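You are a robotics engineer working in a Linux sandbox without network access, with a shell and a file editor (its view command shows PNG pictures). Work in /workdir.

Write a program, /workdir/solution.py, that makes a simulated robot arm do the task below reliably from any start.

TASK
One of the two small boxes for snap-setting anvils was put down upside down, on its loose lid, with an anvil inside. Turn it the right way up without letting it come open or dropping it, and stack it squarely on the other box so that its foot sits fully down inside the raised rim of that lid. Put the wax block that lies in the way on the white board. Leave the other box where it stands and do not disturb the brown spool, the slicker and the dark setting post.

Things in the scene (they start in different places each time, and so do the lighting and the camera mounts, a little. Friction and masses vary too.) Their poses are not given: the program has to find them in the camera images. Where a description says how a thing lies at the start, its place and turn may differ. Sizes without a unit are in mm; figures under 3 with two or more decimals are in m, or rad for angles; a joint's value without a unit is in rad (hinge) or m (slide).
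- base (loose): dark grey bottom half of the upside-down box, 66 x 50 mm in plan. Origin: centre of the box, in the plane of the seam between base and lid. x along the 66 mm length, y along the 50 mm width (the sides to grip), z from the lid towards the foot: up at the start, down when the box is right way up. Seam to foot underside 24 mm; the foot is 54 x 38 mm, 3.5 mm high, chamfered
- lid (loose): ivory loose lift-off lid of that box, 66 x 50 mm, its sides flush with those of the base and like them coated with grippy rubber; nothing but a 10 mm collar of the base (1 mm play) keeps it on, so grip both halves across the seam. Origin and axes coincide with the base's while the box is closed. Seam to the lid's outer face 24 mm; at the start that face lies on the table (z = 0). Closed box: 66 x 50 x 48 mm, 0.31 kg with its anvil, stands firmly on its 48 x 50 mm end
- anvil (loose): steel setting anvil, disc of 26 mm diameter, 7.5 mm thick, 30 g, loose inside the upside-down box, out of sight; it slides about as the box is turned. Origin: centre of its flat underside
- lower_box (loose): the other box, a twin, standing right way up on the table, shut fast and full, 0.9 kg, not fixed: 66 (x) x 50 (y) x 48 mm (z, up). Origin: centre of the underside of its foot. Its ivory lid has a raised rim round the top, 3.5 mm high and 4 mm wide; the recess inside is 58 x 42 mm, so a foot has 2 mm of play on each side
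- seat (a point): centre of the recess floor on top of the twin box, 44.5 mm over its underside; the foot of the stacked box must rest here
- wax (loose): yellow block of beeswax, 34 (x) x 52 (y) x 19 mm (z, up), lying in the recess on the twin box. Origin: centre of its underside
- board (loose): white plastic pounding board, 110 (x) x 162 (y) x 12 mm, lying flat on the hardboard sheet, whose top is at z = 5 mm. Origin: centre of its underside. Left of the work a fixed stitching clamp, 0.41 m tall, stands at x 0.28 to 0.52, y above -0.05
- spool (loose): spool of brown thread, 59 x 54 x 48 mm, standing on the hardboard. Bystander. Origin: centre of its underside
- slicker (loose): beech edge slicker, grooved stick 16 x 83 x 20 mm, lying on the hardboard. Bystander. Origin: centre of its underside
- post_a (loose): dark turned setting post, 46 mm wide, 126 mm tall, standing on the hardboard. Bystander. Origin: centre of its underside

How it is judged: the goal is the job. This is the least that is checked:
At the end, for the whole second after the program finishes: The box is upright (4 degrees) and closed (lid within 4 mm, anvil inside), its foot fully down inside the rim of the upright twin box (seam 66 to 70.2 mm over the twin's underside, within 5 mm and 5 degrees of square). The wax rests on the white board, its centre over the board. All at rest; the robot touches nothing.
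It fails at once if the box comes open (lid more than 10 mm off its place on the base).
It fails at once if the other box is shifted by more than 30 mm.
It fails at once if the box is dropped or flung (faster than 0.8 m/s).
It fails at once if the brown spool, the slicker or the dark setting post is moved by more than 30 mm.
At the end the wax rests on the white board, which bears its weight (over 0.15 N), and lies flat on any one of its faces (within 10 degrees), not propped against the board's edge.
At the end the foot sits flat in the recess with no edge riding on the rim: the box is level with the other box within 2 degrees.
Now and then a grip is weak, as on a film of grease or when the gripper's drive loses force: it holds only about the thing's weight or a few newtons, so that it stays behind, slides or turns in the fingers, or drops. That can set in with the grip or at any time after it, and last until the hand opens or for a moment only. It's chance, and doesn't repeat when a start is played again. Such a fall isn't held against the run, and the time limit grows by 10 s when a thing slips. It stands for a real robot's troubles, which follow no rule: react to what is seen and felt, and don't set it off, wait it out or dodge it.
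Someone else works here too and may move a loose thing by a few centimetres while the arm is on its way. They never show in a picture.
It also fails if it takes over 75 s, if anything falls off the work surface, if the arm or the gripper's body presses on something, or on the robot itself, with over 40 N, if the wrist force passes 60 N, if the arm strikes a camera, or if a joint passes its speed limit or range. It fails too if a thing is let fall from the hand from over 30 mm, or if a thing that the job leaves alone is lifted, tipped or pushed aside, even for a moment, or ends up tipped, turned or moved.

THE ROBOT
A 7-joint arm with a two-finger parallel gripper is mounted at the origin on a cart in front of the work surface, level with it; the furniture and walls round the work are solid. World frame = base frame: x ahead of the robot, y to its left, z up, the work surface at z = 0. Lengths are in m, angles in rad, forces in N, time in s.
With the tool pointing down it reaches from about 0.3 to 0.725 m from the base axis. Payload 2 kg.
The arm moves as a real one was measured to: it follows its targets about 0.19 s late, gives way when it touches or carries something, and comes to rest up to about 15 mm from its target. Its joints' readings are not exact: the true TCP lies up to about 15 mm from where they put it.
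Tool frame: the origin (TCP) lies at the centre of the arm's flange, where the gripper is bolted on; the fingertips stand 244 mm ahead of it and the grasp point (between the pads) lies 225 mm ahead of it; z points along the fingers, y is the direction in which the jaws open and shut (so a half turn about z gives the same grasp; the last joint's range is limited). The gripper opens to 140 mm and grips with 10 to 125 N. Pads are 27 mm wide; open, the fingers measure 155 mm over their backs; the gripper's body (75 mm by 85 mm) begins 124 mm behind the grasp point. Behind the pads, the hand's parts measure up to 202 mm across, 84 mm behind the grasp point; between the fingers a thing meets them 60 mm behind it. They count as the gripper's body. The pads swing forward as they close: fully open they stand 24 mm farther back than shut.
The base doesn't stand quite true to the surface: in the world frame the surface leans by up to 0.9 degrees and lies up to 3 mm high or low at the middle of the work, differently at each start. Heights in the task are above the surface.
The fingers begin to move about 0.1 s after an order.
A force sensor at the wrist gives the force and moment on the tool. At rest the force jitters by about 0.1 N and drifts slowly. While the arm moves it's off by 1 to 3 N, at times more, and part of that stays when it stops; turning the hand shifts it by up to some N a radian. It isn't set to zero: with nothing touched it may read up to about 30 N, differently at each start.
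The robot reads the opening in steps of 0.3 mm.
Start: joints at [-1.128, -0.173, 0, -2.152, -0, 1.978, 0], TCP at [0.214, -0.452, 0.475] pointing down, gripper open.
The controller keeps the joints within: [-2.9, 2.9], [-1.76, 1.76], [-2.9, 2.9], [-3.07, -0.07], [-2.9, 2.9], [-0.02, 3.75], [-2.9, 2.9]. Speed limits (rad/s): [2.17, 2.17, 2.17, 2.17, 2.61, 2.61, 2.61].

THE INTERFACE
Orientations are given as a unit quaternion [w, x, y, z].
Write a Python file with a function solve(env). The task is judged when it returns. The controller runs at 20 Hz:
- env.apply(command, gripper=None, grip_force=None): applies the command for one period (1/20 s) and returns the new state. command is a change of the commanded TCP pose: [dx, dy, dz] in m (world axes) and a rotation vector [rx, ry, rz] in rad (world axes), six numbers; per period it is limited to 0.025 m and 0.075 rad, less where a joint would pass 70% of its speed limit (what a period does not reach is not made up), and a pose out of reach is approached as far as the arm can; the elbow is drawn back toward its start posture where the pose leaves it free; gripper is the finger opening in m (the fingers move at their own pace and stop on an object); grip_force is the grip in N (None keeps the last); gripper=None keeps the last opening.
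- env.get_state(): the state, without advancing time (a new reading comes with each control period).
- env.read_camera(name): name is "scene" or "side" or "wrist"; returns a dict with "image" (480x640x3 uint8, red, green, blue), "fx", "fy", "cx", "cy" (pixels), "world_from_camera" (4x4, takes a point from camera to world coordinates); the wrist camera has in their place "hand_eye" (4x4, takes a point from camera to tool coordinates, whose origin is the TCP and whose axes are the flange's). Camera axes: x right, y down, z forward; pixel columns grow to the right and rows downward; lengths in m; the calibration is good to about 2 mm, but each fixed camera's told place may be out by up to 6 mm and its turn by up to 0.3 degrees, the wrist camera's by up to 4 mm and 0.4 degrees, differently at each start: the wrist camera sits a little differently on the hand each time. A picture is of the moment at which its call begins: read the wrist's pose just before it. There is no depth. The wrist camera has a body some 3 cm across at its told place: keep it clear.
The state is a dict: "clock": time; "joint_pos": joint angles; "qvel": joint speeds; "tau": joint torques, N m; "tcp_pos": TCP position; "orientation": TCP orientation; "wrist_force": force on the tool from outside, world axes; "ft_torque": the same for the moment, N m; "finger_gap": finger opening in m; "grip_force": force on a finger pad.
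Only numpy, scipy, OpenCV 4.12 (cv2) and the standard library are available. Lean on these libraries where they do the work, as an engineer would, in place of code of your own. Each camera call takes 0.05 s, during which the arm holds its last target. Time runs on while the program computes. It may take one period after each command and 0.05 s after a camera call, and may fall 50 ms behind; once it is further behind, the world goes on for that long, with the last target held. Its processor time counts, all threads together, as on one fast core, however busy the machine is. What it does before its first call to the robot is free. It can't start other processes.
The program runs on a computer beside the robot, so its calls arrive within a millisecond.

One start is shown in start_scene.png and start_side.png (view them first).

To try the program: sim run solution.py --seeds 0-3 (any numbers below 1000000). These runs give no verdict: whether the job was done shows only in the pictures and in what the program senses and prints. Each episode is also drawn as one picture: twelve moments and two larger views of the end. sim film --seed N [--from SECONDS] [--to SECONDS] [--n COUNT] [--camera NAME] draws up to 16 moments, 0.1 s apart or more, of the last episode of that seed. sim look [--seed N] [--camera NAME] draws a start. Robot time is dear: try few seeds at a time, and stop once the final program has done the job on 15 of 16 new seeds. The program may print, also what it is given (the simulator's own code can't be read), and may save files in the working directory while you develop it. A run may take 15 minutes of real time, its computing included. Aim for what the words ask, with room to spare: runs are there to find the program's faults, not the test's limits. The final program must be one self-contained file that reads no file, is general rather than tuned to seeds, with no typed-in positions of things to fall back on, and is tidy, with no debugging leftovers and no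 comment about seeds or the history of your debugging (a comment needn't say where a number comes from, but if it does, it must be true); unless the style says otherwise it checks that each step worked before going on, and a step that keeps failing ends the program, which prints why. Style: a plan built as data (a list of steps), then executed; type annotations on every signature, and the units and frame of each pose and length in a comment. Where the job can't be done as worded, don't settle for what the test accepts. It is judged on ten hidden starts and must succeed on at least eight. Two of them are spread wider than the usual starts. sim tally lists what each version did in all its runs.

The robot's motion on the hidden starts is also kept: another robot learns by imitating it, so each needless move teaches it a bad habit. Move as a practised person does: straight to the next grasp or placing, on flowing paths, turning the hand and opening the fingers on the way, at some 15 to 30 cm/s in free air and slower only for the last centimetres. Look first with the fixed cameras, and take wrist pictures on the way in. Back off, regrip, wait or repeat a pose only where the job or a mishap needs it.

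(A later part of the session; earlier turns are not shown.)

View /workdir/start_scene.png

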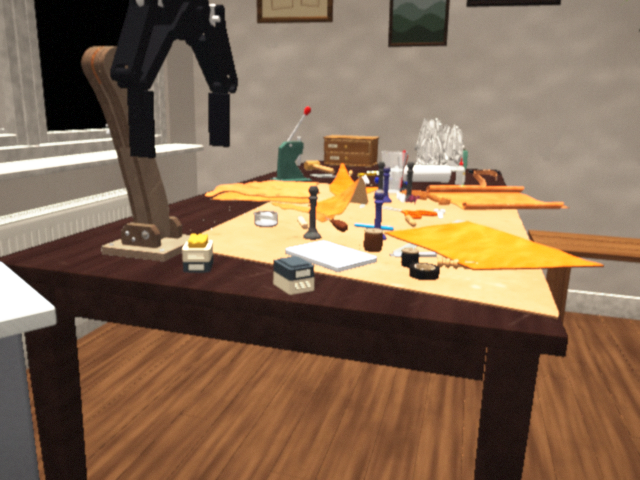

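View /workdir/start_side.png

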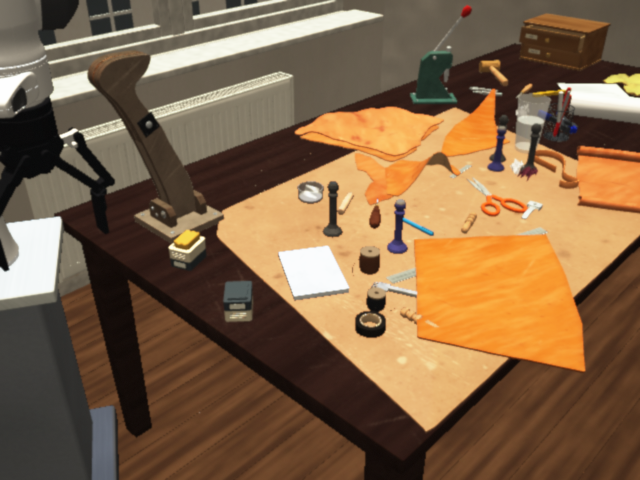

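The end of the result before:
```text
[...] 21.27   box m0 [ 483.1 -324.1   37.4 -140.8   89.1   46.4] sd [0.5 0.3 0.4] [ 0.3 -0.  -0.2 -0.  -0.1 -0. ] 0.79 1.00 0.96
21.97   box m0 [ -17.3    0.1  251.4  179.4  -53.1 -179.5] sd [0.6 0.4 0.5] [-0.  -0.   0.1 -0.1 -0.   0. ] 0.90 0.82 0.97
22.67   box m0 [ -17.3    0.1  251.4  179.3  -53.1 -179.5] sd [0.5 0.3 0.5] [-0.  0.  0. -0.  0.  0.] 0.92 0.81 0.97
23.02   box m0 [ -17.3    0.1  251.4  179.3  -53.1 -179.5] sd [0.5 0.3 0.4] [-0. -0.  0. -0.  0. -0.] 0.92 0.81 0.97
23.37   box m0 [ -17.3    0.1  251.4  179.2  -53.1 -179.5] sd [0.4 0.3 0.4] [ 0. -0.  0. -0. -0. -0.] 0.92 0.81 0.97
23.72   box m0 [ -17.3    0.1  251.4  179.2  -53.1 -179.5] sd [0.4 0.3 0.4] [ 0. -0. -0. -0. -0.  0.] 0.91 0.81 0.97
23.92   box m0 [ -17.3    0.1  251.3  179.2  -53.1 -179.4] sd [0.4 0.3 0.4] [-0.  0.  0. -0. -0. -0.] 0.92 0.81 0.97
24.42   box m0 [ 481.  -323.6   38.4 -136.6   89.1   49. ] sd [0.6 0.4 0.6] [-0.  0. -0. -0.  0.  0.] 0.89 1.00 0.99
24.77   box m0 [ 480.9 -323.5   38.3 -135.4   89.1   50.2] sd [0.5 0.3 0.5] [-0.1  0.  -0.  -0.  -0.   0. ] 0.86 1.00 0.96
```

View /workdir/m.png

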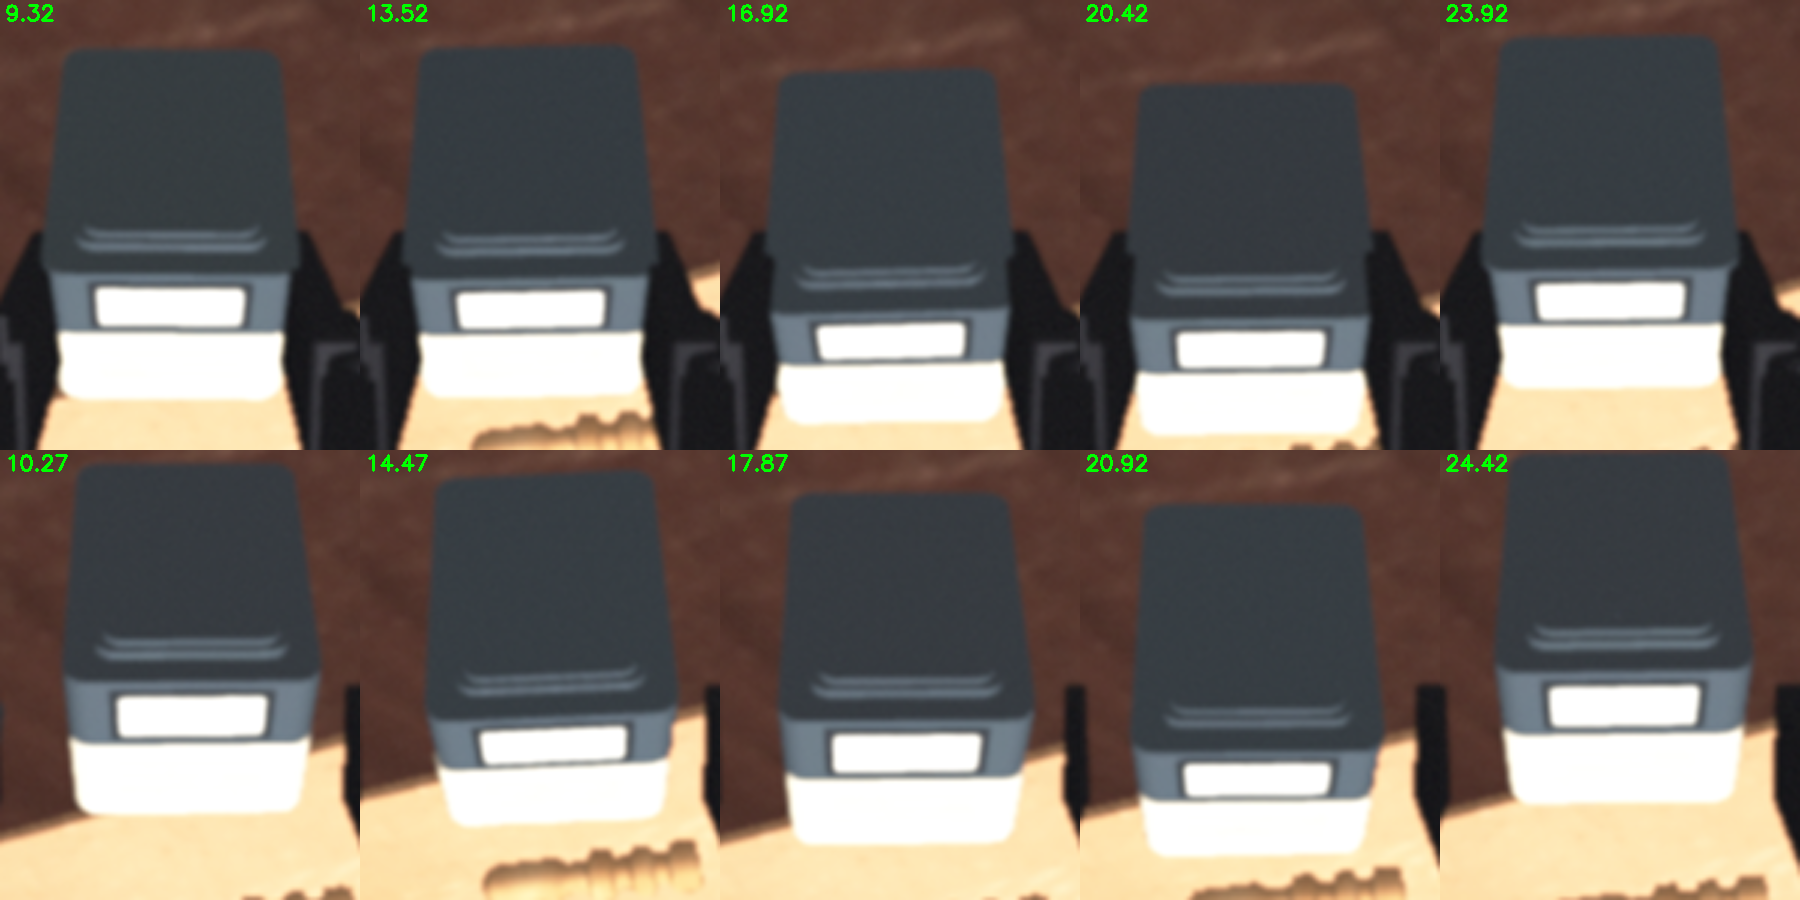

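```bash
cd /workdir && sim --help; sim tally; python3 - <<'EOF'
import pickle,numpy as np
for n in (3,4,5,6,7,8):
    L=pickle.load(open(f'd/run{n}.pkl','rb'));last=None;out=[]
    for k in L['tick']:
        s=(round(k['gap']*1e3,1),k['gf'])
        if k['gf']>50 and (last is None or abs(s[1]-last[1])>.25 or s[0]!=last[0]): out.append('%.2f:%.1f/%.1f'%(k['t'],*s))
        last=s
    print(n,[ '%.1f%s'%(e[0],e[1][:2]) for e in L['ev']],'\n  ',' '.join(out))
EOF
python3 an.py 6 t 12.4 13.5 | cut -c1-100
```

```text
usage: sim [-h] {run,look,film,tally} ...

positional arguments:
  {run,look,film,tally}

options:
  -h, --help            show this help message and exit
version 1, p0.py: 1 runs, on seeds 0; peak wrist force 0 N, highest fall 0 mm, largest shift of a thing to be left alone 0 mm
version 2, p0.py: 7 runs, on seeds 1-7; peak wrist force 0 N, highest fall 0 mm, largest shift of a thing to be left alone 0 mm
version 3, p1.py: 1 runs, on seeds 1; peak wrist force 1 N, highest fall 0 mm, largest shift of a thing to be left alone 0 mm
version 4, dbg.py: 1 runs, on seeds 1; peak wrist force 5 N, highest fall 0 mm, largest shift of a thing to be left alone 0 mm
version 5, dbg.py: 1 runs, on seeds 1; peak wrist force 0 N, highest fall 0 mm, largest shift of a thing to be left alone 0 mm
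version 6, dbg.py: 1 runs, on seeds 1; peak wrist force 7 N, highest fall 0 mm, largest shift of a thing to be left alone 0 mm
version 7, p2.py: 1 runs, on seeds 1; peak wrist force 13 N, highest fall 1 mm, largest shift of a thing to be left alone 0 mm
version 8, p2.py: 1 runs, on seeds 1; peak wrist force 6 N, highest fall 0 mm, largest shift of a thing to be left alone 0 mm
version 9, p2.py: 1 runs, on seeds 1; peak wrist force 8 N, highest fall 0 mm, largest shift of a thing to be left alone 0 mm
version 10, p2.py: 1 runs, on seeds 1; peak wrist force 21 N, highest fall 1 mm, largest shift of a thing to be left alone 0 mm
version 11, dbg.py: 5 runs, on seeds 0-2,4,6; peak wrist force 17 N, highest fall 3 mm, largest shift of a thing to be left alone 0 mm
version 12, p3.py: 1 runs, on seeds 6; peak wrist force 6 N, highest fall 1 mm, largest shift of a thing to be left alone 0 mm
The program as it stands hasn't run.
3 ['0.3pi', '4.1pl', '6.2re', '6.4pi', '10.7pl', '15.0re', '15.2pi', '18.6pl', '22.8re', '23.0wi'] 
   9.88:45.8/99.0 12.03:45.8/99.5 17.73:46.8/77.8 17.77:46.1/99.2
4 ['0.4pi', '4.1pl', '7.4re', '7.7pi', '12.6pl', '16.0re', '16.2pi', '19.6pu', '19.6pl', '20.1re', '20.3pi', '21.5pl', '26.6re', '26.8wi'] 
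   11.89:45.8/99.1 13.94:45.8/99.7 15.94:45.8/101.1 15.99:45.8/100.1 18.99:46.8/76.7 19.04:46.1/99.2 19.09:46.1/99.5 19.24:47.7/59.6 19.49:45.8/99.8 19.54:45.8/99.2 19.99:45.8/100.3 20.04:45.8/99.4 20.84:47.1/80.6 20.89:46.5/99.1 23.49:46.1/99.2 24.44:46.5/99.2
5 ['0.3pi', '3.4pl', '6.1re', '6.3pi', '10.7pl', '16.3re', '16.5pi', '20.3pl', '26.7re', '26.9wi'] 
   9.88:45.5/99.0 16.12:45.5/99.8 16.18:45.5/99.5 19.57:47.1/79.7 19.62:46.1/99.9 19.73:46.1/100.5 19.82:46.1/100.2 20.52:45.8/101.4 23.32:45.8/102.2 23.38:45.8/101.8 26.27:45.8/101.9
6 ['0.4pi', '3.4pl', '6.6re', '6.9pi', '11.5pl', '16.3re', '16.5pi', '20.4pl', '21.4pu', '21.4pl', '23.3re', '23.5pi', '25.0pl', '28.0pl', '28.0pl', '28.0pl', '28.0pl', '28.0pl'] 
   10.72:45.8/99.1 10.78:45.5/99.1 12.93:45.5/100.0 19.73:46.8/76.6 19.77:46.1/99.4 19.82:46.1/100.7 19.88:46.1/99.8 23.23:46.1/100.4 23.27:46.1/99.8 23.77:45.8/99.4 23.98:45.8/99.8 27.52:45.8/99.8 27.62:45.8/99.6 27.82:45.8/100.1 27.88:45.8/100.5 27.93:45.8/101.2
7 ['0.4pi', '3.4pl', '5.8re', '6.1pi', '10.7pl', '16.7re', '16.9pi', '20.6pl', '26.4re', '26.6wi'] 
   9.83:45.5/99.1 19.83:46.8/76.4 19.88:46.1/99.2 19.93:46.1/99.7 21.88:46.1/99.6 25.93:46.1/100.1
8 ['0.4pi', '4.5pl', '9.8re', '10.3pi', '12.1pl', '14.0re', '14.5pi', '15.6pl', '17.4re', '17.9pi', '19.0pl', '20.5re', '21.0pi', '22.7pl', '24.0re', '24.5pi'] 
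   3.72:45.8/99.0 9.27:45.8/100.7 9.32:45.8/99.4 9.47:46.8/71.5 11.27:46.8/71.8 11.32:45.5/99.2 13.37:45.5/99.8 13.67:46.8/72.4 15.02:46.8/75.3 15.07:45.8/99.2 16.82:45.8/100.0 16.87:45.8/99.3 17.07:47.1/72.5 18.37:46.8/75.7 18.42:45.8/99.1 20.27:45.8/99.7 20.32:45.8/99.4 20.42:45.8/99.7 21.82:46.8/72.0 21.87:45.5/99.1 21.92:45.5/99.4 23.87:45.5/100.5 23.92:45.5/99.2 25.07:46.8/75.5 25.12:45.8/99.1
12.43 [ 400.6 -211.4   72.5 -121.8   51.3    0.5] err [-1.5 -1.   1.2  0.1 -0.2  0.5] trim [-1.6 -0.
12.47 [ 400.5 -212.    72.4 -120.9   50.7    0.4] err [-2.2 -0.7  0.7  0.1 -0.1  0.4] trim [-1.6 -0.
12.57 [ 401.  -214.2   72.1 -118.5   49.     0.4] err [-3.5 -0.5 -0.2 -0.1  0.1  0.3] trim [-1.6 -0.
12.62 [ 402.6 -215.7   72.5 -117.3   48.2    0.4] err [-2.5 -0.9 -0.1  0.2 -0.1  0.3] trim [-1.5 -0.
12.68 [ 403.8 -217.3   72.8 -115.9   47.2    0.4] err [-2.2 -1.1 -0.1  0.1  0.   0.4] trim [-1.5 -0.
12.72 [ 405.  -219.1   73.1 -114.2   46.     0.5] err [-2.1 -1.3 -0.1  0.1  0.   0.4] trim [-1.5 -0.
12.78 [ 406.5 -221.1   73.7 -112.4   44.7    0.5] err [-1.7 -1.6  0.1  0.1  0.   0.4] trim [-1.5 -0.
12.82 [ 408.1 -223.    74.3 -110.5   43.3    0.5] err [-1.3 -1.7  0.4  0.1  0.   0.4] trim [-1.5 -0.
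12.93 [ 410.9 -227.2   75.9 -106.3   40.1    0.5] err [-1.3 -1.7  1.2 -0.   0.1  0.4] trim [-1.5 -0.
12.97 [ 413.3 -228.6   77.3 -104.5   38.7    0.5] err [ 0.1 -1.4  2.2  0.3 -0.2  0.4] trim [-1.5 -0.
13.03 [ 414.8 -229.9   78.2 -102.4   37.3    0.5] err [ 0.3 -0.7  2.8  0.3 -0.   0.3] trim [-1.5 -0.
13.07 [ 415.5 -231.9   78.7 -100.    35.7    0.4] err [-0.6 -0.2  2.8  0.1  0.1  0.2] trim [-1.5 -0.
13.12 [ 416.7 -234.4   78.8  -97.7   33.9    0.3] err [-0.9 -0.3  2.5  0.   0.2  0.2] trim [-1.5 -0.
13.18 [ 418.6 -237.3   78.6  -95.4   32.1    0.3] err [-0.6 -0.7  1.8 -0.1  0.2  0.1] trim [-1.5 -0.
13.28 [ 423.2 -243.4   77.7  -90.5   28.3    0.3] err [ 0.8 -1.6 -0.1 -0.3  0.2  0.1] trim [-1.5 -0.
13.32 [ 426.1 -245.    77.6  -88.5   26.7    0.3] err [ 2.6 -1.3 -0.6  0.  -0.1  0.1] trim [-1.5 -0.
13.38 [ 428.  -246.7   77.4  -86.3   25.2    0.3] err [ 3.2 -0.7 -1.3 -0.  -0.1  0.2] trim [-1.5 -0.
13.43 [ 429.3 -249.2   77.1  -83.8   23.4    0.3] err [ 2.8 -0.6 -2.  -0.1  0.1  0.1] trim [-1.5 -0.
13.47 [ 430.8 -252.3   77.4  -81.3   21.6    0.3] err [ 2.8 -1.  -2.2 -0.2  0.2  0.1] trim [-1.5 -0.
```

```bash
cd /workdir && python3 - <<'EOF'
import pickle,numpy as np
np.set_printoptions(precision=1,suppress=True,linewidth=220);U=np.r_[[1e3]*3,[57.3]*3]
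for n,a,b,s in ((6,26.4,28.1,1),(5,20.2,26.8,3),(7,20.6,26.5,3),(4,21.5,26.7,3)):
  L=pickle.load(open(f'd/run{n}.pkl','rb'));print(n)
  for k in [k for k in L['tick'] if a<k['t']<b][::s]: print('%.2f'%k['t'],k['ref']*U,(k['exp']-k['ref'])*U,(k['hand']-k['exp'])*U,k['push'],k['q'].round(1))
EOF
```

```text
6
26.43 [ 497.4 -371.6  147.5   12.7    2.8    0. ] [-3.5 17.4  7.6 -6.7 14.   0.2] [ 5.8  0.3 -2.8 -0.1 -0.5  0.8] [ 0.   0.8 -3.2] [-0.5  0.5 -0.1 -1.5 -0.1  1.8 -0.6]
26.48 [ 498.  -374.9  145.9   13.9    0.2    0. ] [-3.8 19.1  8.5 -7.4 15.2  0.2] [ 3.8  0.4 -2.9 -0.1 -0.7  1. ] [-0.7  0.3 -2.2] [-0.5  0.5 -0.1 -1.6 -0.1  1.8 -0.6]
26.52 [ 498.6 -378.2  144.2   15.1   -2.3    0. ] [-4.  20.   8.7 -7.7 16.   0.2] [ 2.2  1.3 -1.9 -0.1 -0.6  1.1] [-1.4  0.3 -1.6] [-0.5  0.4 -0.1 -1.6 -0.1  1.8 -0.7]
26.57 [ 499.1 -381.5  142.6   16.3   -4.8    0. ] [-4.1 20.3  8.7 -7.9 16.4  0.3] [ 2.7  2.5 -0.8 -0.1 -0.6  1.3] [-0.3  0.4 -1.4] [-0.5  0.4 -0.1 -1.6 -0.1  1.9 -0.7]
26.62 [ 499.7 -384.8  141.    17.6   -7.3    0. ] [-4.1 20.2  8.3 -8.  16.5  0.3] [ 3.8  4.1  0.3 -0.1 -0.6  1.4] [ 0.2  1.  -1. ] [-0.5  0.4 -0.1 -1.7 -0.1  1.9 -0.7]
26.68 [ 500.6 -389.7  138.5   19.4  -11.1    0. ] [-4.2 21.5  8.7 -8.5 17.6  0.4] [ 5.2  6.   1.2 -0.1 -0.7  1.6] [-0.1  1.6 -0.6] [-0.5  0.4 -0.1 -1.7 -0.   2.  -0.8]
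26.77 [ 501.6 -394.8  136.3   21.3  -15.    -0.1] [-3.5 18.5  6.4 -7.5 15.3  0.5] [ 5.5 10.3  2.6 -0.3 -0.7  2.1] [1.6 0.6 0.3] [-0.6  0.3 -0.1 -1.8  0.1  2.1 -0.9]
26.82 [ 502.2 -398.1  134.9   22.6  -17.5   -0.1] [-3.6 19.4  6.8 -7.9 15.9  0.5] [ 1.7  9.5  2.3 -0.3 -1.   2.3] [0.4 0.  1.5] [-0.6  0.3 -0.1 -1.8  0.1  2.1 -1. ]
26.88 [ 502.9 -401.5  133.4   23.9  -20.    -0.2] [-3.5 19.6  6.7 -7.9 16.   0.6] [-1.7  9.4  2.5 -0.5 -0.8  2.5] [-0.4 -0.9  1.2] [-0.6  0.3 -0.1 -1.9  0.1  2.2 -1. ]
26.93 [ 503.5 -404.9  131.9   25.2  -22.6   -0.3] [-3.3 19.4  6.5 -7.9 15.8  0.6] [-3.3 10.   2.9 -0.7 -0.6  2.6] [-0.4 -1.3  0.4] [-0.6  0.3 -0.1 -1.9  0.2  2.2 -1.1]
26.98 [ 504.1 -408.2  130.4   26.5  -25.1   -0.3] [-3.1 19.2  6.3 -7.8 15.6  0.7] [-4.2 10.9  3.2 -0.9 -0.5  2.7] [-1.  -0.7 -0.5] [-0.7  0.3 -0.1 -1.9  0.2  2.2 -1.2]
27.02 [ 505.1 -413.3  128.1   28.4  -28.9   -0.4] [-3.2 20.7  7.  -8.4 16.6  0.7] [-4.6 12.2  3.2 -1.  -0.4  2.9] [-0.7 -0.1 -0. ] [-0.7  0.3 -0.1 -1.9  0.3  2.2 -1.3]
27.12 [ 505.1 -418.2  126.1   30.2  -32.5   -0.5] [-1.6 18.8  5.8 -7.6 14.9  0.7] [-5.6 14.7  3.7 -1.2 -0.3  3.3] [ 0.3 -0.2 -0.8] [-0.7  0.3 -0.  -2.   0.4  2.2 -1.4]
27.18 [ 505.2 -421.5  124.8   31.5  -34.9   -0.5] [-1.3 20.1  6.5 -8.1 15.7  0.7] [-7.  13.3  3.1 -1.2 -0.6  3.3] [ 0.3 -0.4 -0.9] [-0.8  0.3 -0.  -2.   0.5  2.2 -1.5]
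27.23 [ 505.4 -424.6  123.4   32.7  -37.3   -0.6] [-1.  20.8  6.7 -8.3 16.1  0.7] [-7.3 12.4  3.3 -1.4 -0.5  3.2] [-0.6 -1.3 -0.9] [-0.8  0.3 -0.  -2.   0.5  2.2 -1.5]
27.27 [ 505.5 -427.7  122.1   33.8  -39.6   -0.7] [-0.6 21.1  6.7 -8.4 16.3  0.8] [-6.6 11.8  3.5 -1.6 -0.4  3. ] [-1.  -0.9 -0.6] [-0.8  0.3 -0.  -2.   0.5  2.2 -1.6]
27.32 [ 505.8 -430.6  120.8   34.9  -41.7   -0.7] [-0.2 21.1  6.6 -8.4 16.2  0.8] [-5.4 10.7  3.6 -1.8 -0.2  2.6] [-1.1 -0.7  0.4] [-0.8  0.3 -0.  -2.   0.6  2.2 -1.7]
27.38 [ 506.1 -434.6  119.1   36.4  -44.7   -0.7] [ 0.  22.   7.  -8.8 16.9  0.8] [-4.4 10.8  3.6 -1.9  0.1  2.5] [-0.7 -1.7 -0.2] [-0.9  0.3 -0.  -1.9  0.6  2.2 -1.7]
27.52 [ 505.3 -438.   114.6   37.6  -47.3   -0.6] [ 2.  17.   7.8 -6.7 12.9  0.6] [-5.5 16.1  6.3 -2.7 -0.1  4.6] [-2.5  1.7  2.8] [-0.9  0.4  0.  -1.9  0.7  2.1 -1.9]
27.57 [ 504.6 -441.6  106.4   38.8  -50.    -0.5] [ 2.9 18.  14.5 -7.  13.6  0.5] [-7.2 16.5  7.5 -3.4  0.4  5.2] [-2.1  2.   3.1] [-1.   0.4  0.  -1.9  0.7  2.1 -1.9]
27.62 [ 504.6 -443.   102.6   39.3  -51.1   -0.5] [ 2.9 17.8 17.4 -6.8 13.4  0.5] [-7.4 15.8  8.4 -3.5  0.1  5.4] [-0.5  1.3  2.1] [-1.   0.4  0.  -1.8  0.8  2.1 -1.9]
27.68 [ 504.7 -444.2   99.5   39.8  -52.    -0.5] [ 2.9 16.4 18.3 -6.3 12.3  0.5] [-6.3 16.  10.4 -3.5  0.1  5.3] [1.4 0.3 1. ] [-1.   0.4  0.  -1.8  0.8  2.  -2. ]
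27.73 [ 504.7 -445.5   95.8   40.2  -53.    -0.5] [ 2.8 14.4 18.4 -5.5 10.7  0.5] [-5.2 17.9 13.2 -3.5  0.1  5.5] [0.3 0.5 1.9] [-1.   0.5  0.1 -1.8  0.8  2.  -2. ]
27.82 [ 503.8 -445.9   90.7   40.2  -53.6   -0.2] [ 2.9  7.1 13.3 -2.6  5.4  0.1] [-4.1 23.3 21.4 -4.4 -0.   7. ] [-1.   2.1  6.9] [-1.1  0.6  0.1 -1.7  0.8  1.9 -2.1]
27.88 [ 503.5 -446.1   88.7   40.2  -53.9   -0.2] [ 2.6  4.8 12.  -1.6  3.8 -0. ] [-4.7 22.2 22.8 -5.  -0.9  7.9] [-2.7  2.2  9.3] [-1.1  0.6  0.1 -1.6  0.9  1.8 -2.1]
27.93 [ 506.2 -441.3  100.7   38.6  -50.    -0.2] [0. 0. 0. 0. 0. 0.] [-6.9 18.2 20.9 -5.1 -3.3  8.6] [-4.6  1.5 12.5] [-1.2  0.6  0.1 -1.6  0.9  1.8 -2.1]
5
20.23 [ 496.7 -274.3   73.7    7.3   32.     0. ] [ 0.   0.  -1.3 -0.  -0.   0. ] [-0.9 -0.9 -2.3 -0.3 -0.7 -0.6] [ 0.4  0.3 -3. ] [-0.3  0.7 -0.1 -1.4 -0.2  1.6 -0.5]
20.43 [ 496.7 -274.3   76.9    7.3   32.     0. ] [ 0.   0.  -3.4 -0.  -0.   0. ] [-0.1 -1.5 -0.3 -0.4 -0.7 -0.5] [ 0.4 -0.3 -1.4] [-0.3  0.7 -0.1 -1.4 -0.2  1.6 -0.5]
20.57 [ 496.7 -274.3   96.8    7.3   32.     0. ] [  0.    0.  -19.5  -0.   -0.    0. ] [-0.4 -1.2 -2.4 -0.3 -0.6 -0.4] [ 0.3 -0.3 -0.8] [-0.3  0.7 -0.1 -1.4 -0.2  1.6 -0.5]
20.77 [ 496.9 -274.6  122.7    7.3   31.9    0. ] [ -0.1   0.3 -25.5  -0.    0.1  -0. ] [-1.  -0.6 -6.4 -0.2 -0.4 -0.1] [-0.5 -0.4 -1.1] [-0.3  0.7 -0.1 -1.4 -0.2  1.6 -0.5]
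20.93 [ 497.  -276.9  147.7    7.8   30.4    0. ] [ -0.1   2.2 -29.4  -0.4   1.5  -0. ] [ 0.1 -1.5 -2.8 -0.2 -0.5 -0.3] [-0.7 -0.9 -0.5] [-0.3  0.6 -0.1 -1.4 -0.2  1.5 -0.5]
21.12 [ 497.1 -282.8  162.2    8.9   26.5    0. ] [ -0.1   5.5 -16.5  -1.1   3.7   0. ] [ 3.5 -1.4  1.7 -0.2 -0.8 -0.6] [0.2 1.4 1.2] [-0.3  0.6 -0.1 -1.4 -0.2  1.5 -0.5]
21.27 [ 496.9 -292.3  159.8   10.8   19.9   -0. ] [ 0.  10.2 -1.8 -2.1  7.1  0.1] [ 3.1 -0.7  3.5 -0.2 -0.4 -0.3] [0.4 1.5 1.8] [-0.3  0.5 -0.1 -1.4 -0.2  1.6 -0.5]
21.48 [ 496.8 -304.9  154.5   13.3   11.4   -0.1] [ 0.1 14.1  4.8 -2.8  9.7  0.1] [ 1.8 -2.3  2.8 -0.3 -0.6  0.1] [0.4 0.5 1.5] [-0.3  0.4 -0.1 -1.6 -0.2  1.7 -0.6]
21.62 [ 496.5 -318.2  148.7   16.     2.2   -0.2] [ 0.1 17.8  6.7 -3.6 12.4  0.2] [ 3.7 -0.6  0.4 -0.1 -0.5  0.4] [-0.5 -1.   0.3] [-0.4  0.3 -0.1 -1.7 -0.1  1.9 -0.6]
21.82 [ 496.2 -331.4  142.7   18.6   -7.1   -0.2] [ 0.4 17.6  6.8 -3.6 12.5  0.2] [-1.1  1.5  1.6 -0.1 -0.6  0.8] [-1.6 -0.4 -0.9] [-0.4  0.2 -0.1 -1.9 -0.   2.1 -0.8]
21.98 [ 495.8 -344.5  136.7   21.3  -16.3   -0.3] [ 0.6 17.6  6.6 -3.7 12.7  0.3] [ 1.   6.8  4.7 -0.2 -0.5  1.2] [-0.7  0.   1.5] [-0.5  0.2 -0.1 -2.   0.1  2.2 -1. ]
22.18 [ 494.8 -357.3  130.3   24.   -25.6   -0.4] [ 1.3 15.1  6.4 -3.2 11.   0.2] [-7.7  7.2  3.8 -0.6  0.4  1.6] [-1.6 -0.3 -0.7] [-0.6  0.1 -0.1 -2.1  0.3  2.3 -1.3]
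22.32 [ 494.  -370.2  124.    26.7  -34.9   -0.5] [ 1.7 18.1  7.8 -3.9 13.2  0.2] [-6.3  9.4  4.5 -0.8  0.6  1.7] [ 0.8 -0.3 -1.3] [-0.6  0.1 -0.1 -2.2  0.5  2.4 -1.5]
22.52 [ 492.5 -381.9  117.1   29.2  -43.8   -0.6] [ 2.7 19.1  9.4 -4.1 14.3  0.3] [-5.5  3.5  2.4 -1.   0.9  0.6] [ 0.2 -0.2 -0.9] [-0.7  0.2 -0.1 -2.2  0.7  2.4 -1.8]
22.68 [ 491.5 -391.7  110.    31.3  -51.1   -0.7] [ 3.4 20.7 11.4 -4.5 15.3  0.4] [-6.7 10.7  2.2 -1.5  1.3  2.2] [-0.2  0.1 -0.5] [-0.7  0.2 -0.1 -2.1  0.9  2.3 -1.9]
22.88 [ 488.6 -397.7   96.4   32.3  -55.6   -0.5] [ 5.4 15.8 17.7 -3.2 11.5  0.1] [-6.   9.6  4.8 -1.9  0.9  2.9] [-1.  -1.8  0.9] [-0.9  0.3 -0.1 -2.1  1.   2.1 -2.1]
23.02 [ 487.9 -400.6   88.5   32.9  -57.8   -0.4] [ 3.3  8.2 12.8 -1.7  5.8  0.1] [-3.4 11.4 10.4 -2.1  1.4  3.1] [ 0.2 -0.   1.8] [-0.9  0.4 -0.1 -2.   1.1  2.  -2.3]
23.23 [ 486.  -399.2   83.7   32.9  -58.    -0.2] [ 2.   0.3  5.8 -0.3  1.1 -0.1] [-7.6  0.7 -4.3 -3.   0.4  3.4] [-0.3 -1.2 -1.3] [-1.   0.5 -0.1 -1.9  1.1  1.9 -2.4]
23.38 [ 485.6 -398.8   82.1   32.9  -57.9   -0.2] [ 0.9 -0.3  2.9 -0.   0.2 -0.1] [-5.8 -1.  -7.2 -2.9  0.   2.8] [-3.1 -0.8  0.6] [-1.1  0.6 -0.  -1.9  1.1  1.9 -2.4]
23.57 [ 485.5 -397.4   80.8   32.8  -57.9   -0.1] [ 0.2 -1.1  1.4  0.1  0.  -0.1] [ 5.3  5.7  5.2 -0.9 -0.3  1.4] [ 0.6  0.5 -0.5] [-1.1  0.5 -0.  -1.9  1.1  1.9 -2.4]
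23.73 [ 485.5 -397.1   80.4   32.7  -57.9   -0.1] [ 0.1 -0.5  0.7  0.   0.  -0. ] [ 5.5  5.8  6.2 -0.9 -0.2  1.1] [1.4 0.4 0.9] [-1.1  0.5  0.  -1.9  1.1  1.9 -2.4]
23.93 [ 485.5 -397.2   80.2   32.7  -57.8   -0. ] [ 0.   0.   0.3  0.  -0.  -0. ] [-2.   1.2  3.9 -2.2 -0.2  1.8] [ 0.3 -0.6  0.4] [-1.1  0.5  0.  -1.9  1.1  1.9 -2.4]
24.07 [ 485.5 -397.3   80.1   32.7  -57.8   -0. ] [ 0.   0.   0.2  0.  -0.  -0. ] [-5.6  3.   1.7 -1.3  0.3  1.7] [-0.7  0.5  0. ] [-1.1  0.5  0.  -1.9  1.1  1.9 -2.4]
24.27 [ 485.5 -397.3   80.    32.7  -57.8    0. ] [-0.   0.   0.1  0.   0.  -0. ] [ 1.9  5.7  2.5 -0.3  0.2  0.8] [-0.2  0.2 -0.2] [-1.1  0.5  0.1 -1.9  1.1  2.  -2.4]
24.43 [ 485.5 -397.3   80.    32.7  -57.8    0.1] [-0. -0.  0.  0.  0. -0.] [ 2.4  5.1  3.5 -0.5 -0.1  0.7] [ 0.3  0.6 -0.4] [-1.2  0.5  0.1 -1.9  1.1  2.  -2.4]
24.62 [ 485.6 -397.2   80.    32.7  -57.9    0.1] [-0.1 -0.   0.  -0.   0.  -0. ] [-2.2  0.5  3.5 -1.2 -0.4  0.9] [-0.2  0.2 -0.4] [-1.2  0.5  0.1 -1.9  1.1  2.  -2.4]
24.77 [ 485.7 -397.2   80.    32.7  -57.9    0.1] [-0.1 -0.   0.  -0.   0.  -0. ] [-4.8  1.9  0.6 -0.2  0.3  0.6] [-0.9 -0.1 -0.1] [-1.2  0.5  0.1 -1.9  1.1  2.  -2.4]
24.98 [ 485.6 -397.3   80.    32.7  -57.8    0.1] [ 0.1  0.1  0.   0.  -0.  -0. ] [ 1.8  4.8  0.5  0.6  0.3 -0. ] [-0.3 -0.9 -0.1] [-1.2  0.5  0.1 -1.9  1.1  2.  -2.4]
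25.12 [ 485.6 -397.3   80.    32.7  -57.8    0.1] [ 0.  0.  0.  0. -0. -0.] [ 1.7  3.8  1.8  0.3 -0.1 -0. ] [ 1.2 -0.4  0.4] [-1.2  0.5  0.1 -1.9  1.1  2.  -2.4]
25.32 [ 485.7 -397.3   78.2   32.7  -57.8    0.1] [-0.1 -0.   1.8 -0.   0.  -0. ] [-2.5 -1.1  2.3 -0.4 -0.3  0.1] [-0.3 -0.6 -0. ] [-1.2  0.5  0.1 -1.9  1.1  2.  -2.4]
25.48 [ 485.7 -397.3   78.2   32.7  -57.8    0.1] [-0.1 -0.   0.6 -0.   0.  -0. ] [-4.1  1.1  0.5 -0.1  0.3  0.4] [-1.1  0.2 -0.6] [-1.2  0.6  0.1 -1.9  1.1  2.  -2.4]
25.68 [ 485.8 -397.3   78.1   32.7  -57.9    0.1] [-0.1 -0.   0.1  0.   0.  -0. ] [ 2.   3.9 -0.2 -0.6  0.4  1. ] [ 0.4  0.  -0.6] [-1.2  0.6  0.2 -1.9  1.1  2.  -2.4]
25.82 [ 485.8 -397.3   78.1   32.7  -57.9    0.1] [-0. -0.  0.  0.  0. -0.] [ 2.1  3.   1.2 -0.8  0.   0.9] [ 0.8 -0.1  0.1] [-1.2  0.6  0.2 -1.9  1.1  2.  -2.4]
26.02 [ 485.9 -397.3   74.6   32.7  -57.9    0.2] [-0.1 -0.   2.9  0.   0.  -0. ] [-1.5 -2.   2.8 -1.4 -0.3  0.9] [ 0.2 -0.   0.8] [-1.3  0.6  0.2 -1.9  1.1  2.  -2.4]
26.18 [ 485.9 -397.3   71.1   32.7  -57.9    0.2] [-0. -0.  4.  0.  0. -0.] [-2.9 -0.2  1.7 -0.9  0.1  0.9] [-0.8 -0.1  1.3] [-1.3  0.6  0.2 -1.9  1.   2.  -2.4]
26.38 [ 486.  -397.2   67.6   32.7  -57.9    0.1] [-0.1 -0.1  3.7 -0.   0.   0. ] [ 0.2  1.6  2.5 -0.5  0.3  0.8] [-4.1 -0.   2.1] [-1.3  0.6  0.2 -1.9  1.   2.  -2.4]
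26.52 [ 486.  -397.2   64.1   32.7  -57.9    0.1] [-0.  -0.   4.2 -0.   0.   0. ] [-0.2  1.4  5.  -0.5 -0.1  0.7] [-1.6  0.6  3. ] [-1.3  0.6  0.2 -1.9  1.   2.  -2.4]
26.77 [ 486.  -397.2   67.2   32.7  -57.9    0.1] [ 0.  0. -0.  0. -0. -0.] [-0.2  1.2  5.9 -0.6 -0.6  0.6] [-1.4  1.3  3.4] [-1.3  0.6  0.2 -1.9  1.   2.  -2.4]
7
20.68 [ 501.4 -343.2   69.5   19.4   32.     0. ] [-0.  -0.  -0.3 -0.  -0.  -0. ] [-0.1 -2.3 -0.4 -0.2 -0.5 -0.4] [-0.5  0.1 -0.7] [-0.3  0.7 -0.1 -1.4 -0.3  1.7 -0.7]
20.83 [ 501.4 -343.2   76.5   19.4   32.     0. ] [-0.  -0.  -6.8 -0.  -0.  -0. ] [-0.2 -1.9 -0.4 -0.1 -0.4 -0.5] [-0.1 -0.2  0.1] [-0.3  0.7 -0.1 -1.4 -0.3  1.7 -0.7]
21.03 [ 501.5 -343.3  103.6   19.4   32.     0. ] [ -0.    0.  -21.1   0.    0.   -0. ] [-1.1 -0.  -6.6 -0.2 -0.3 -0. ] [ 0.3  0.7 -0.4] [-0.3  0.7 -0.1 -1.4 -0.3  1.7 -0.7]
21.18 [ 501.6 -343.9  125.6   19.5   31.5    0. ] [ -0.2   0.6 -25.9  -0.1   0.5  -0. ] [-0.5 -0.9 -5.4 -0.2 -0.3 -0.1] [-1.  -0.3 -0.8] [-0.3  0.7 -0.1 -1.4 -0.3  1.6 -0.7]
21.38 [ 502.3 -347.5  151.8   20.2   28.6   -0. ] [ -0.6   3.  -22.3  -0.6   2.3   0. ] [ 2.7 -1.3 -1.6 -0.2 -0.5 -0.4] [-0.6  0.9  0.8] [-0.3  0.7 -0.1 -1.4 -0.3  1.6 -0.7]
21.53 [ 503.3 -353.1  157.7   21.3   24.1   -0. ] [ -1.1   5.9 -11.1  -1.2   4.8   0. ] [ 4.4  1.7  2.  -0.2 -0.6 -0.2] [0.7 0.4 1.1] [-0.3  0.6 -0.1 -1.4 -0.3  1.6 -0.7]
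21.73 [ 505.3 -364.1  152.5   23.6   15.3   -0.1] [-1.8  9.1  2.  -1.9  7.4  0.1] [ 4.4  2.5  3.8 -0.1 -0.1  0.1] [ 0.3 -0.3  3. ] [-0.4  0.5 -0.1 -1.5 -0.2  1.7 -0.8]
21.88 [ 507.  -373.9  147.5   25.6    7.4   -0.1] [-2.3 11.9  5.  -2.5  9.7  0.1] [ 1.9 -0.   2.2 -0.1 -0.3  0.3] [ 1.5 -2.   1.5] [-0.4  0.5 -0.1 -1.6 -0.2  1.8 -0.9]
22.08 [ 509.2 -386.9  140.5   28.3   -3.2   -0.2] [-2.  11.   4.8 -2.4  9.3  0.1] [-0.2  2.7  0.4 -0.1 -0.2  0.9] [ 1.5 -1.1  0.2] [-0.5  0.4 -0.1 -1.7 -0.   2.  -1. ]
22.23 [ 510.7 -396.6  135.3   30.4  -11.3   -0.3] [-1.9 11.8  5.5 -2.6 10.   0.2] [-5.   3.3  2.9 -0.2 -0.4  1.1] [-0.9 -0.5  0.5] [-0.6  0.3 -0.1 -1.8  0.1  2.1 -1.2]
22.43 [ 512.6 -409.3  127.8   33.1  -21.9   -0.4] [-1.3 11.1  5.5 -2.4  9.5  0.2] [-4.6  7.9  4.8 -0.3 -0.1  1.3] [-0.5  0.3  0.5] [-0.7  0.3 -0.1 -1.9  0.3  2.2 -1.5]
22.58 [ 513.8 -418.6  121.9   35.1  -29.8   -0.5] [-1.3 12.8  7.  -2.8 10.9  0.2] [-7.2  6.6  4.7 -0.4 -0.1  1.3] [-1.  -0.3 -0.1] [-0.8  0.3 -0.1 -1.9  0.4  2.2 -1.6]
22.78 [ 515.4 -430.9  112.8   37.7  -40.5   -0.5] [-0.8 11.8  7.7 -2.5 10.2  0.1] [-6.6  8.3  4.1 -0.9  1.   1.3] [-1.2  0.8 -0.2] [-0.9  0.4 -0.  -1.8  0.6  2.2 -1.9]
22.93 [ 516.3 -439.   105.9   39.3  -47.6   -0.5] [-0.7 11.8  8.6 -2.4 10.2  0. ] [-8.6  7.9  3.7 -1.3  0.7  2.4] [-0.9 -0.2 -0.4] [-1.   0.5  0.  -1.8  0.7  2.1 -2. ]
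23.13 [ 515.7 -445.6   90.9   40.8  -54.3   -0.4] [ 1.4  6.4 12.3 -1.5  6.1 -0. ] [-6.8  6.6  6.4 -1.6  0.5  2.6] [-1.  -0.3  0.2] [-1.1  0.6  0.1 -1.6  0.8  1.9 -2.1]
23.28 [ 515.1 -448.    81.5   41.4  -56.8   -0.3] [ 1.3  3.9 11.8 -0.9  3.9 -0. ] [-6.6  0.3  1.7 -1.8 -0.1  2.4] [-0.1 -1.  -0.1] [-1.2  0.7  0.1 -1.6  0.9  1.9 -2.2]
23.48 [ 514.7 -448.    75.4   41.4  -57.7   -0.1] [ 0.6  0.2  6.  -0.1  1.1 -0.2] [-5.6  1.6 -2.9 -2.1 -0.5  2.5] [ 0.9 -0.2 -1.3] [-1.2  0.8  0.2 -1.5  0.9  1.8 -2.2]
23.63 [ 514.5 -447.3   73.5   41.3  -57.7    0.1] [ 0.3 -0.7  3.3  0.1  0.2 -0.2] [-3.1  2.6 -1.4 -1.9 -0.5  2.2] [ 0.8 -0.5 -1.2] [-1.2  0.8  0.2 -1.5  0.9  1.8 -2.2]
23.83 [ 514.5 -446.8   72.4   41.1  -57.6    0.3] [-0.  -0.5  1.2  0.1 -0.1 -0.2] [ 1.2  3.4  5.1 -1.1 -0.7  1.4] [0.2 0.6 1.2] [-1.2  0.8  0.2 -1.5  0.9  1.8 -2.2]
23.98 [ 514.6 -446.6   72.1   41.1  -57.5    0.4] [-0.1 -0.3  0.6  0.1 -0.1 -0.1] [-0.   2.5  4.6 -0.8 -0.4  1.2] [-0.3 -0.   0.8] [-1.2  0.8  0.2 -1.5  0.9  1.8 -2.2]
24.18 [ 514.7 -446.6   71.9   41.   -57.4    0.5] [-0.1 -0.1  0.3  0.1 -0.1 -0.1] [-3.7  1.8  1.4 -0.7  0.1  1.1] [-0.   0.2  0.7] [-1.2  0.8  0.2 -1.5  0.9  1.8 -2.2]
24.33 [ 514.7 -446.6   71.8   40.9  -57.4    0.5] [-0.  -0.   0.2  0.1 -0.  -0.1] [-0.9  2.   3.5 -0.4 -0.4  0.6] [-0.5 -0.4 -0.3] [-1.3  0.8  0.2 -1.5  0.9  1.8 -2.2]
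24.53 [ 514.8 -446.5   71.7   40.9  -57.4    0.5] [-0.1 -0.1  0.1  0.  -0.1 -0.1] [ 0.2  2.2  3.9  0.1 -0.5  0.2] [ 0.3 -0.   0.6] [-1.3  0.8  0.2 -1.5  0.8  1.8 -2.2]
24.68 [ 514.9 -446.5   71.7   40.9  -57.3    0.6] [-0.1 -0.1  0.   0.  -0.  -0. ] [-3.3  2.3  0.9 -0.1  0.2  0.7] [ 0.   0.1 -0.5] [-1.3  0.8  0.2 -1.5  0.8  1.8 -2.2]
24.88 [ 515.  -446.5   71.7   40.9  -57.3    0.6] [-0.1  0.  -0.   0.  -0.  -0. ] [ 0.1  1.3  2.4 -0.3 -0.2  0.4] [ 0.   0.6 -0.1] [-1.3  0.8  0.2 -1.5  0.8  1.8 -2.2]
25.03 [ 515.  -446.5   71.7   40.9  -57.3    0.6] [-0.1  0.  -0.   0.  -0.  -0. ] [ 1.3  1.5  3.4 -0.1 -0.5  0.1] [ 0.4  0.6 -0. ] [-1.3  0.8  0.2 -1.5  0.8  1.9 -2.2]
25.23 [ 515.  -446.5   71.7   40.9  -57.3    0.6] [-0.  0.  0.  0. -0. -0.] [-3.8  1.5 -0.6  0.4  0.3  0.2] [ 0.5  0.5 -0.3] [-1.3  0.8  0.2 -1.5  0.8  1.9 -2.2]
25.38 [ 515.  -446.6   71.7   40.9  -57.3    0.6] [ 0.  0.  0.  0. -0. -0.] [-2.2  1.1  0.1 -0.2  0.2  0.5] [-0.6 -0.7 -0.6] [-1.3  0.8  0.3 -1.5  0.8  1.9 -2.2]
25.58 [ 515.1 -446.6   68.7   40.9  -57.3    0.7] [-0.1  0.   2.4  0.  -0.  -0. ] [ 1.5  1.2  3.3 -0.6 -0.3  0.6] [-0.2 -0.4  0.8] [-1.3  0.8  0.3 -1.5  0.8  1.9 -2.2]
25.73 [ 515.1 -446.6   65.7   40.9  -57.3    0.7] [-0.1  0.   3.4  0.  -0.  -0. ] [-0.3  0.8  2.9 -0.7 -0.2  0.7] [-0.4 -0.2  1.4] [-1.3  0.8  0.3 -1.5  0.8  1.9 -2.2]
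25.93 [ 515.1 -446.6   61.7   40.9  -57.2    0.6] [ 0.   0.1  3.4  0.  -0.   0. ] [-2.8  0.8  0.8 -0.8  0.2  1. ] [-0.5 -0.2  2. ] [-1.3  0.8  0.3 -1.5  0.8  1.9 -2.2]
26.08 [ 515.1 -446.7   58.7   40.9  -57.2    0.6] [ 0.   0.1  3.7 -0.  -0.   0. ] [-0.7  0.6  3.1 -0.8 -0.1  0.8] [ 0.2 -0.   0.5] [-1.3  0.8  0.3 -1.5  0.8  1.9 -2.2]
26.28 [ 515.1 -446.7   54.7   40.8  -57.2    0.6] [-0.1  0.   3.4  0.  -0.   0. ] [ 0.7  0.4  5.8 -0.6 -0.5  0.5] [-2.1  0.4  3.9] [-1.3  0.9  0.3 -1.5  0.8  1.9 -2.2]
26.48 [ 515.1 -446.7   58.1   40.9  -57.2    0.6] [ 0.  0. -0.  0.  0. -0.] [ 0.7  0.4  5.8 -0.3 -0.4  0.3] [-0.7  0.3  3.4] [-1.3  0.9  0.3 -1.5  0.8  1.9 -2.2]
4
21.59 [ 468.  -351.3   69.4 -131.5   40.3    0.1] [-0.  -0.  -0.6 -0.   0.   0. ] [ 0.7  0.2 -1.8  0.1 -0.1  0.1] [-0.2  1.1 -3.8] [-1.1  0.4  0.2 -2.   0.7  2.1  0.9]
21.74 [ 468.  -351.3   76.6 -131.5   40.3    0.1] [-0. -0. -7. -0.  0.  0.] [ 0.5 -0.3 -0.7  0.1 -0.1  0.2] [-0.1  0.3 -1.6] [-1.1  0.4  0.2 -2.   0.7  2.1  0.9]
21.94 [ 468.  -351.3  103.2 -131.5   40.3    0. ] [  0.    0.  -20.7  -0.    0.    0. ] [ 0.7  1.  -6.4  0.   0.2 -0.1] [ 0.5 -0.1 -0.8] [-1.1  0.4  0.2 -2.   0.7  2.1  0.9]
22.09 [ 468.4 -351.8  124.5 -131.3   39.8    0. ] [ -0.4   0.4 -25.1  -0.2   0.5   0. ] [ 1.4  0.5 -5.8  0.   0.3 -0.1] [ 0.1 -0.6 -0.3] [-1.1  0.4  0.2 -1.9  0.7  2.   0.9]
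22.29 [ 470.9 -354.5  148.8 -130.3   36.9   -0. ] [ -2.    2.2 -20.6  -0.8   2.3   0. ] [ 0.5 -1.5 -1.2  0.1  0.3  0.1] [-0.7 -0.2  0.9] [-1.1  0.4  0.2 -1.9  0.7  2.   1. ]
22.44 [ 474.9 -358.6  152.3 -128.8   32.5   -0. ] [-4.2  4.5 -8.5 -1.6  4.7  0. ] [-1.8 -3.5  2.5  0.1  0.1  0.4] [-1.3  0.6  0.7] [-1.1  0.3  0.2 -1.9  0.6  2.   1. ]
22.64 [ 482.7 -366.5  147.3 -125.7   23.9   -0. ] [-6.4  6.8  2.1 -2.5  7.1  0. ] [-5.1  0.3  3.8 -0.1  0.6 -0.3] [-1.8 -0.4  1.1] [-1.1  0.3  0.2 -1.9  0.5  2.   1.1]
22.79 [ 489.8 -373.5  142.8 -123.    16.2   -0. ] [-8.2  8.5  4.3 -3.1  8.9  0.1] [-4.   3.3  2.8  0.   0.4 -0.5] [-0.2 -0.1 -0.2] [-1.   0.3  0.2 -1.9  0.4  2.   1.1]
22.99 [ 499.5 -383.   136.6 -119.3    5.8   -0. ] [-8.4  8.6  4.3 -3.1  9.   0.1] [-3.6  4.3  3.6  0.   0.6 -0.5] [-0.3  1.4 -1.1] [-1.   0.3  0.2 -1.8  0.2  2.1  1.3]
23.14 [ 506.8 -390.1  131.9 -116.6   -2.1   -0. ] [-9.2  9.1  4.8 -3.4  9.7  0.1] [-3.6  4.7  2.1  0.   0.5 -0.5] [ 0.8  1.  -1.1] [-0.9  0.3  0.2 -1.8  0.1  2.1  1.3]
23.34 [ 517.6 -400.3  126.1 -112.9  -12.5   -0. ] [-9.9  9.3  3.8 -3.2  9.1  0.1] [-7.6  4.6  0.1 -0.1  0.6 -0.8] [ 0.5  0.7 -1.4] [-0.8  0.3  0.2 -1.8 -0.1  2.1  1.5]
23.49 [ 526.5 -408.7  122.1 -110.2  -20.3   -0.1] [-11.3  10.3   4.   -3.4   9.7   0.1] [-7.   6.6  0.3  0.1  0.5 -0.8] [-0.2  1.6 -1.3] [-0.7  0.3  0.1 -1.8 -0.3  2.2  1.6]
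23.69 [ 538.5 -419.   116.6 -106.5  -30.6   -0.1] [-11.1   8.7   3.8  -3.2   9.    0.1] [-8.2  5.4  1.8  0.   0.7 -0.9] [-1.3 -0.1 -1.5] [-0.6  0.4  0.1 -1.8 -0.5  2.2  1.7]
23.84 [ 546.8 -425.4  112.6 -104.1  -37.6   -0.1] [-11.    8.1   4.1  -3.2   8.9   0.1] [-7.8  5.5  0.5  0.2  0.6 -1.1] [ 1.3  0.7 -0.6] [-0.5  0.4  0.  -1.8 -0.6  2.2  1.8]
24.04 [ 555.4 -430.4  104.5 -101.7  -44.5    0.1] [-8.2  3.9  6.3 -2.2  6.1 -0.1] [-7.   4.7  0.3  0.2  0.7 -1.2] [-1.2 -0.8 -1.4] [-0.4  0.5 -0.  -1.8 -0.8  2.2  1.9]
24.19 [ 559.  -432.1   95.5 -100.7  -47.4    0.2] [-5.6  2.2  9.6 -1.5  4.3 -0.1] [-5.1  5.1 -0.6  0.4  0.4 -1.2] [-0.2 -0.9 -1. ] [-0.3  0.5 -0.1 -1.8 -0.9  2.2  2. ]
24.39 [ 561.1 -432.1   89.3 -100.2  -48.7    0.3] [-2.3 -0.   5.5 -0.6  1.4 -0.1] [-4.4  3.9 -1.3  0.4  0.3 -1.1] [-0.8 -0.3 -0.6] [-0.3  0.5 -0.1 -1.8 -1.   2.2  2.1]
24.54 [ 561.4 -431.5   87.6 -100.1  -48.6    0.3] [-1.  -0.6  3.1 -0.2  0.3 -0. ] [-4.4  2.4 -3.   0.5  0.2 -1.2] [-0.9 -0.6 -1.2] [-0.3  0.5 -0.1 -1.8 -1.   2.2  2.1]
24.74 [ 561.6 -431.    86.4 -100.1  -48.5    0.3] [-0.3 -0.6  1.2 -0.  -0.1 -0. ] [-2.5  0.2  0.5  0.3  0.1 -0.8] [-0.9 -0.4 -0.3] [-0.3  0.6 -0.1 -1.8 -1.   2.2  2.1]
24.89 [ 561.7 -430.7   86.1 -100.1  -48.4    0.4] [-0.1 -0.4  0.6  0.  -0.1 -0. ] [-1.2 -0.6  2.   0.3  0.1 -0.5] [-0.   0.1 -0.1] [-0.2  0.6 -0.1 -1.8 -1.   2.2  2.1]
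25.09 [ 561.7 -430.6   85.9 -100.2  -48.3    0.4] [-0.  -0.2  0.2  0.  -0.1 -0. ] [-1.3 -0.5  2.1  0.4 -0.2 -0.5] [ 0.4 -0.4 -0.2] [-0.2  0.6 -0.2 -1.8 -1.   2.2  2.1]
25.24 [ 561.6 -430.5   85.8 -100.2  -48.3    0.4] [ 0.  -0.1  0.1  0.  -0.1 -0. ] [-1.3  0.6  0.8  0.4 -0.1 -0.5] [ 0.6 -0.7 -0. ] [-0.2  0.6 -0.2 -1.8 -1.   2.2  2.1]
25.44 [ 561.6 -430.4   85.8 -100.2  -48.2    0.4] [ 0.  -0.1  0.   0.  -0.1 -0. ] [-1.3  0.2 -0.1 -0.2  0.2 -0. ] [0.3 0.2 0.2] [-0.2  0.6 -0.2 -1.8 -1.   2.2  2.1]
25.59 [ 561.6 -430.4   85.8 -100.3  -48.2    0.4] [ 0.  -0.1 -0.   0.  -0.1 -0. ] [-1.2 -1.4  0.8 -0.2 -0.   0. ] [-0.   0.1  0.3] [-0.2  0.6 -0.2 -1.8 -1.   2.3  2.1]
25.79 [ 561.6 -430.3   84.3 -100.3  -48.1    0.5] [ 0.  -0.   1.5  0.  -0.  -0. ] [ 0.2  0.2  1.3  0.1 -0.3 -0.1] [-0.1  0.1  0.6] [-0.2  0.6 -0.2 -1.8 -1.   2.3  2.1]
25.94 [ 561.6 -430.3   81.3 -100.3  -48.1    0.5] [ 0.  -0.   3.2  0.  -0.  -0. ] [ 0.   1.9  0.8 -0.3  0.1  0.1] [0.3 0.4 0.7] [-0.2  0.6 -0.2 -1.8 -1.   2.3  2.1]
26.14 [ 561.5 -430.4   77.3 -100.3  -48.1    0.5] [ 0.1  0.   3.4  0.  -0.  -0. ] [-0.1 -0.6  3.4 -0.4  0.   0.3] [0.5 0.4 1.7] [-0.2  0.6 -0.2 -1.8 -1.   2.3  2.1]
26.29 [ 561.5 -430.4   74.3 -100.3  -48.1    0.5] [ 0.1  0.1  3.7  0.  -0.  -0. ] [-0.  -0.2  3.8  0.1 -0.2 -0. ] [-0.4  1.6  2.1] [-0.2  0.6 -0.2 -1.8 -1.   2.3  2.1]
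26.49 [ 561.4 -430.5   70.2 -100.4  -48.1    0.5] [ 0.1  0.1  3.5  0.   0.  -0. ] [ 0.3  0.4  5.5  0.4 -0.4 -0.3] [-1.   2.6  4.1] [-0.2  0.6 -0.2 -1.8 -1.   2.3  2.1]
26.69 [ 561.5 -430.4   73.7 -100.3  -48.1    0.5] [ 0.  0.  0. -0.  0. -0.] [ 0.4  0.4  5.6  0.4 -0.5 -0.3] [-1.5  2.5  2. ] [-0.2  0.6 -0.2 -1.8 -1.   2.3  2.1]
```

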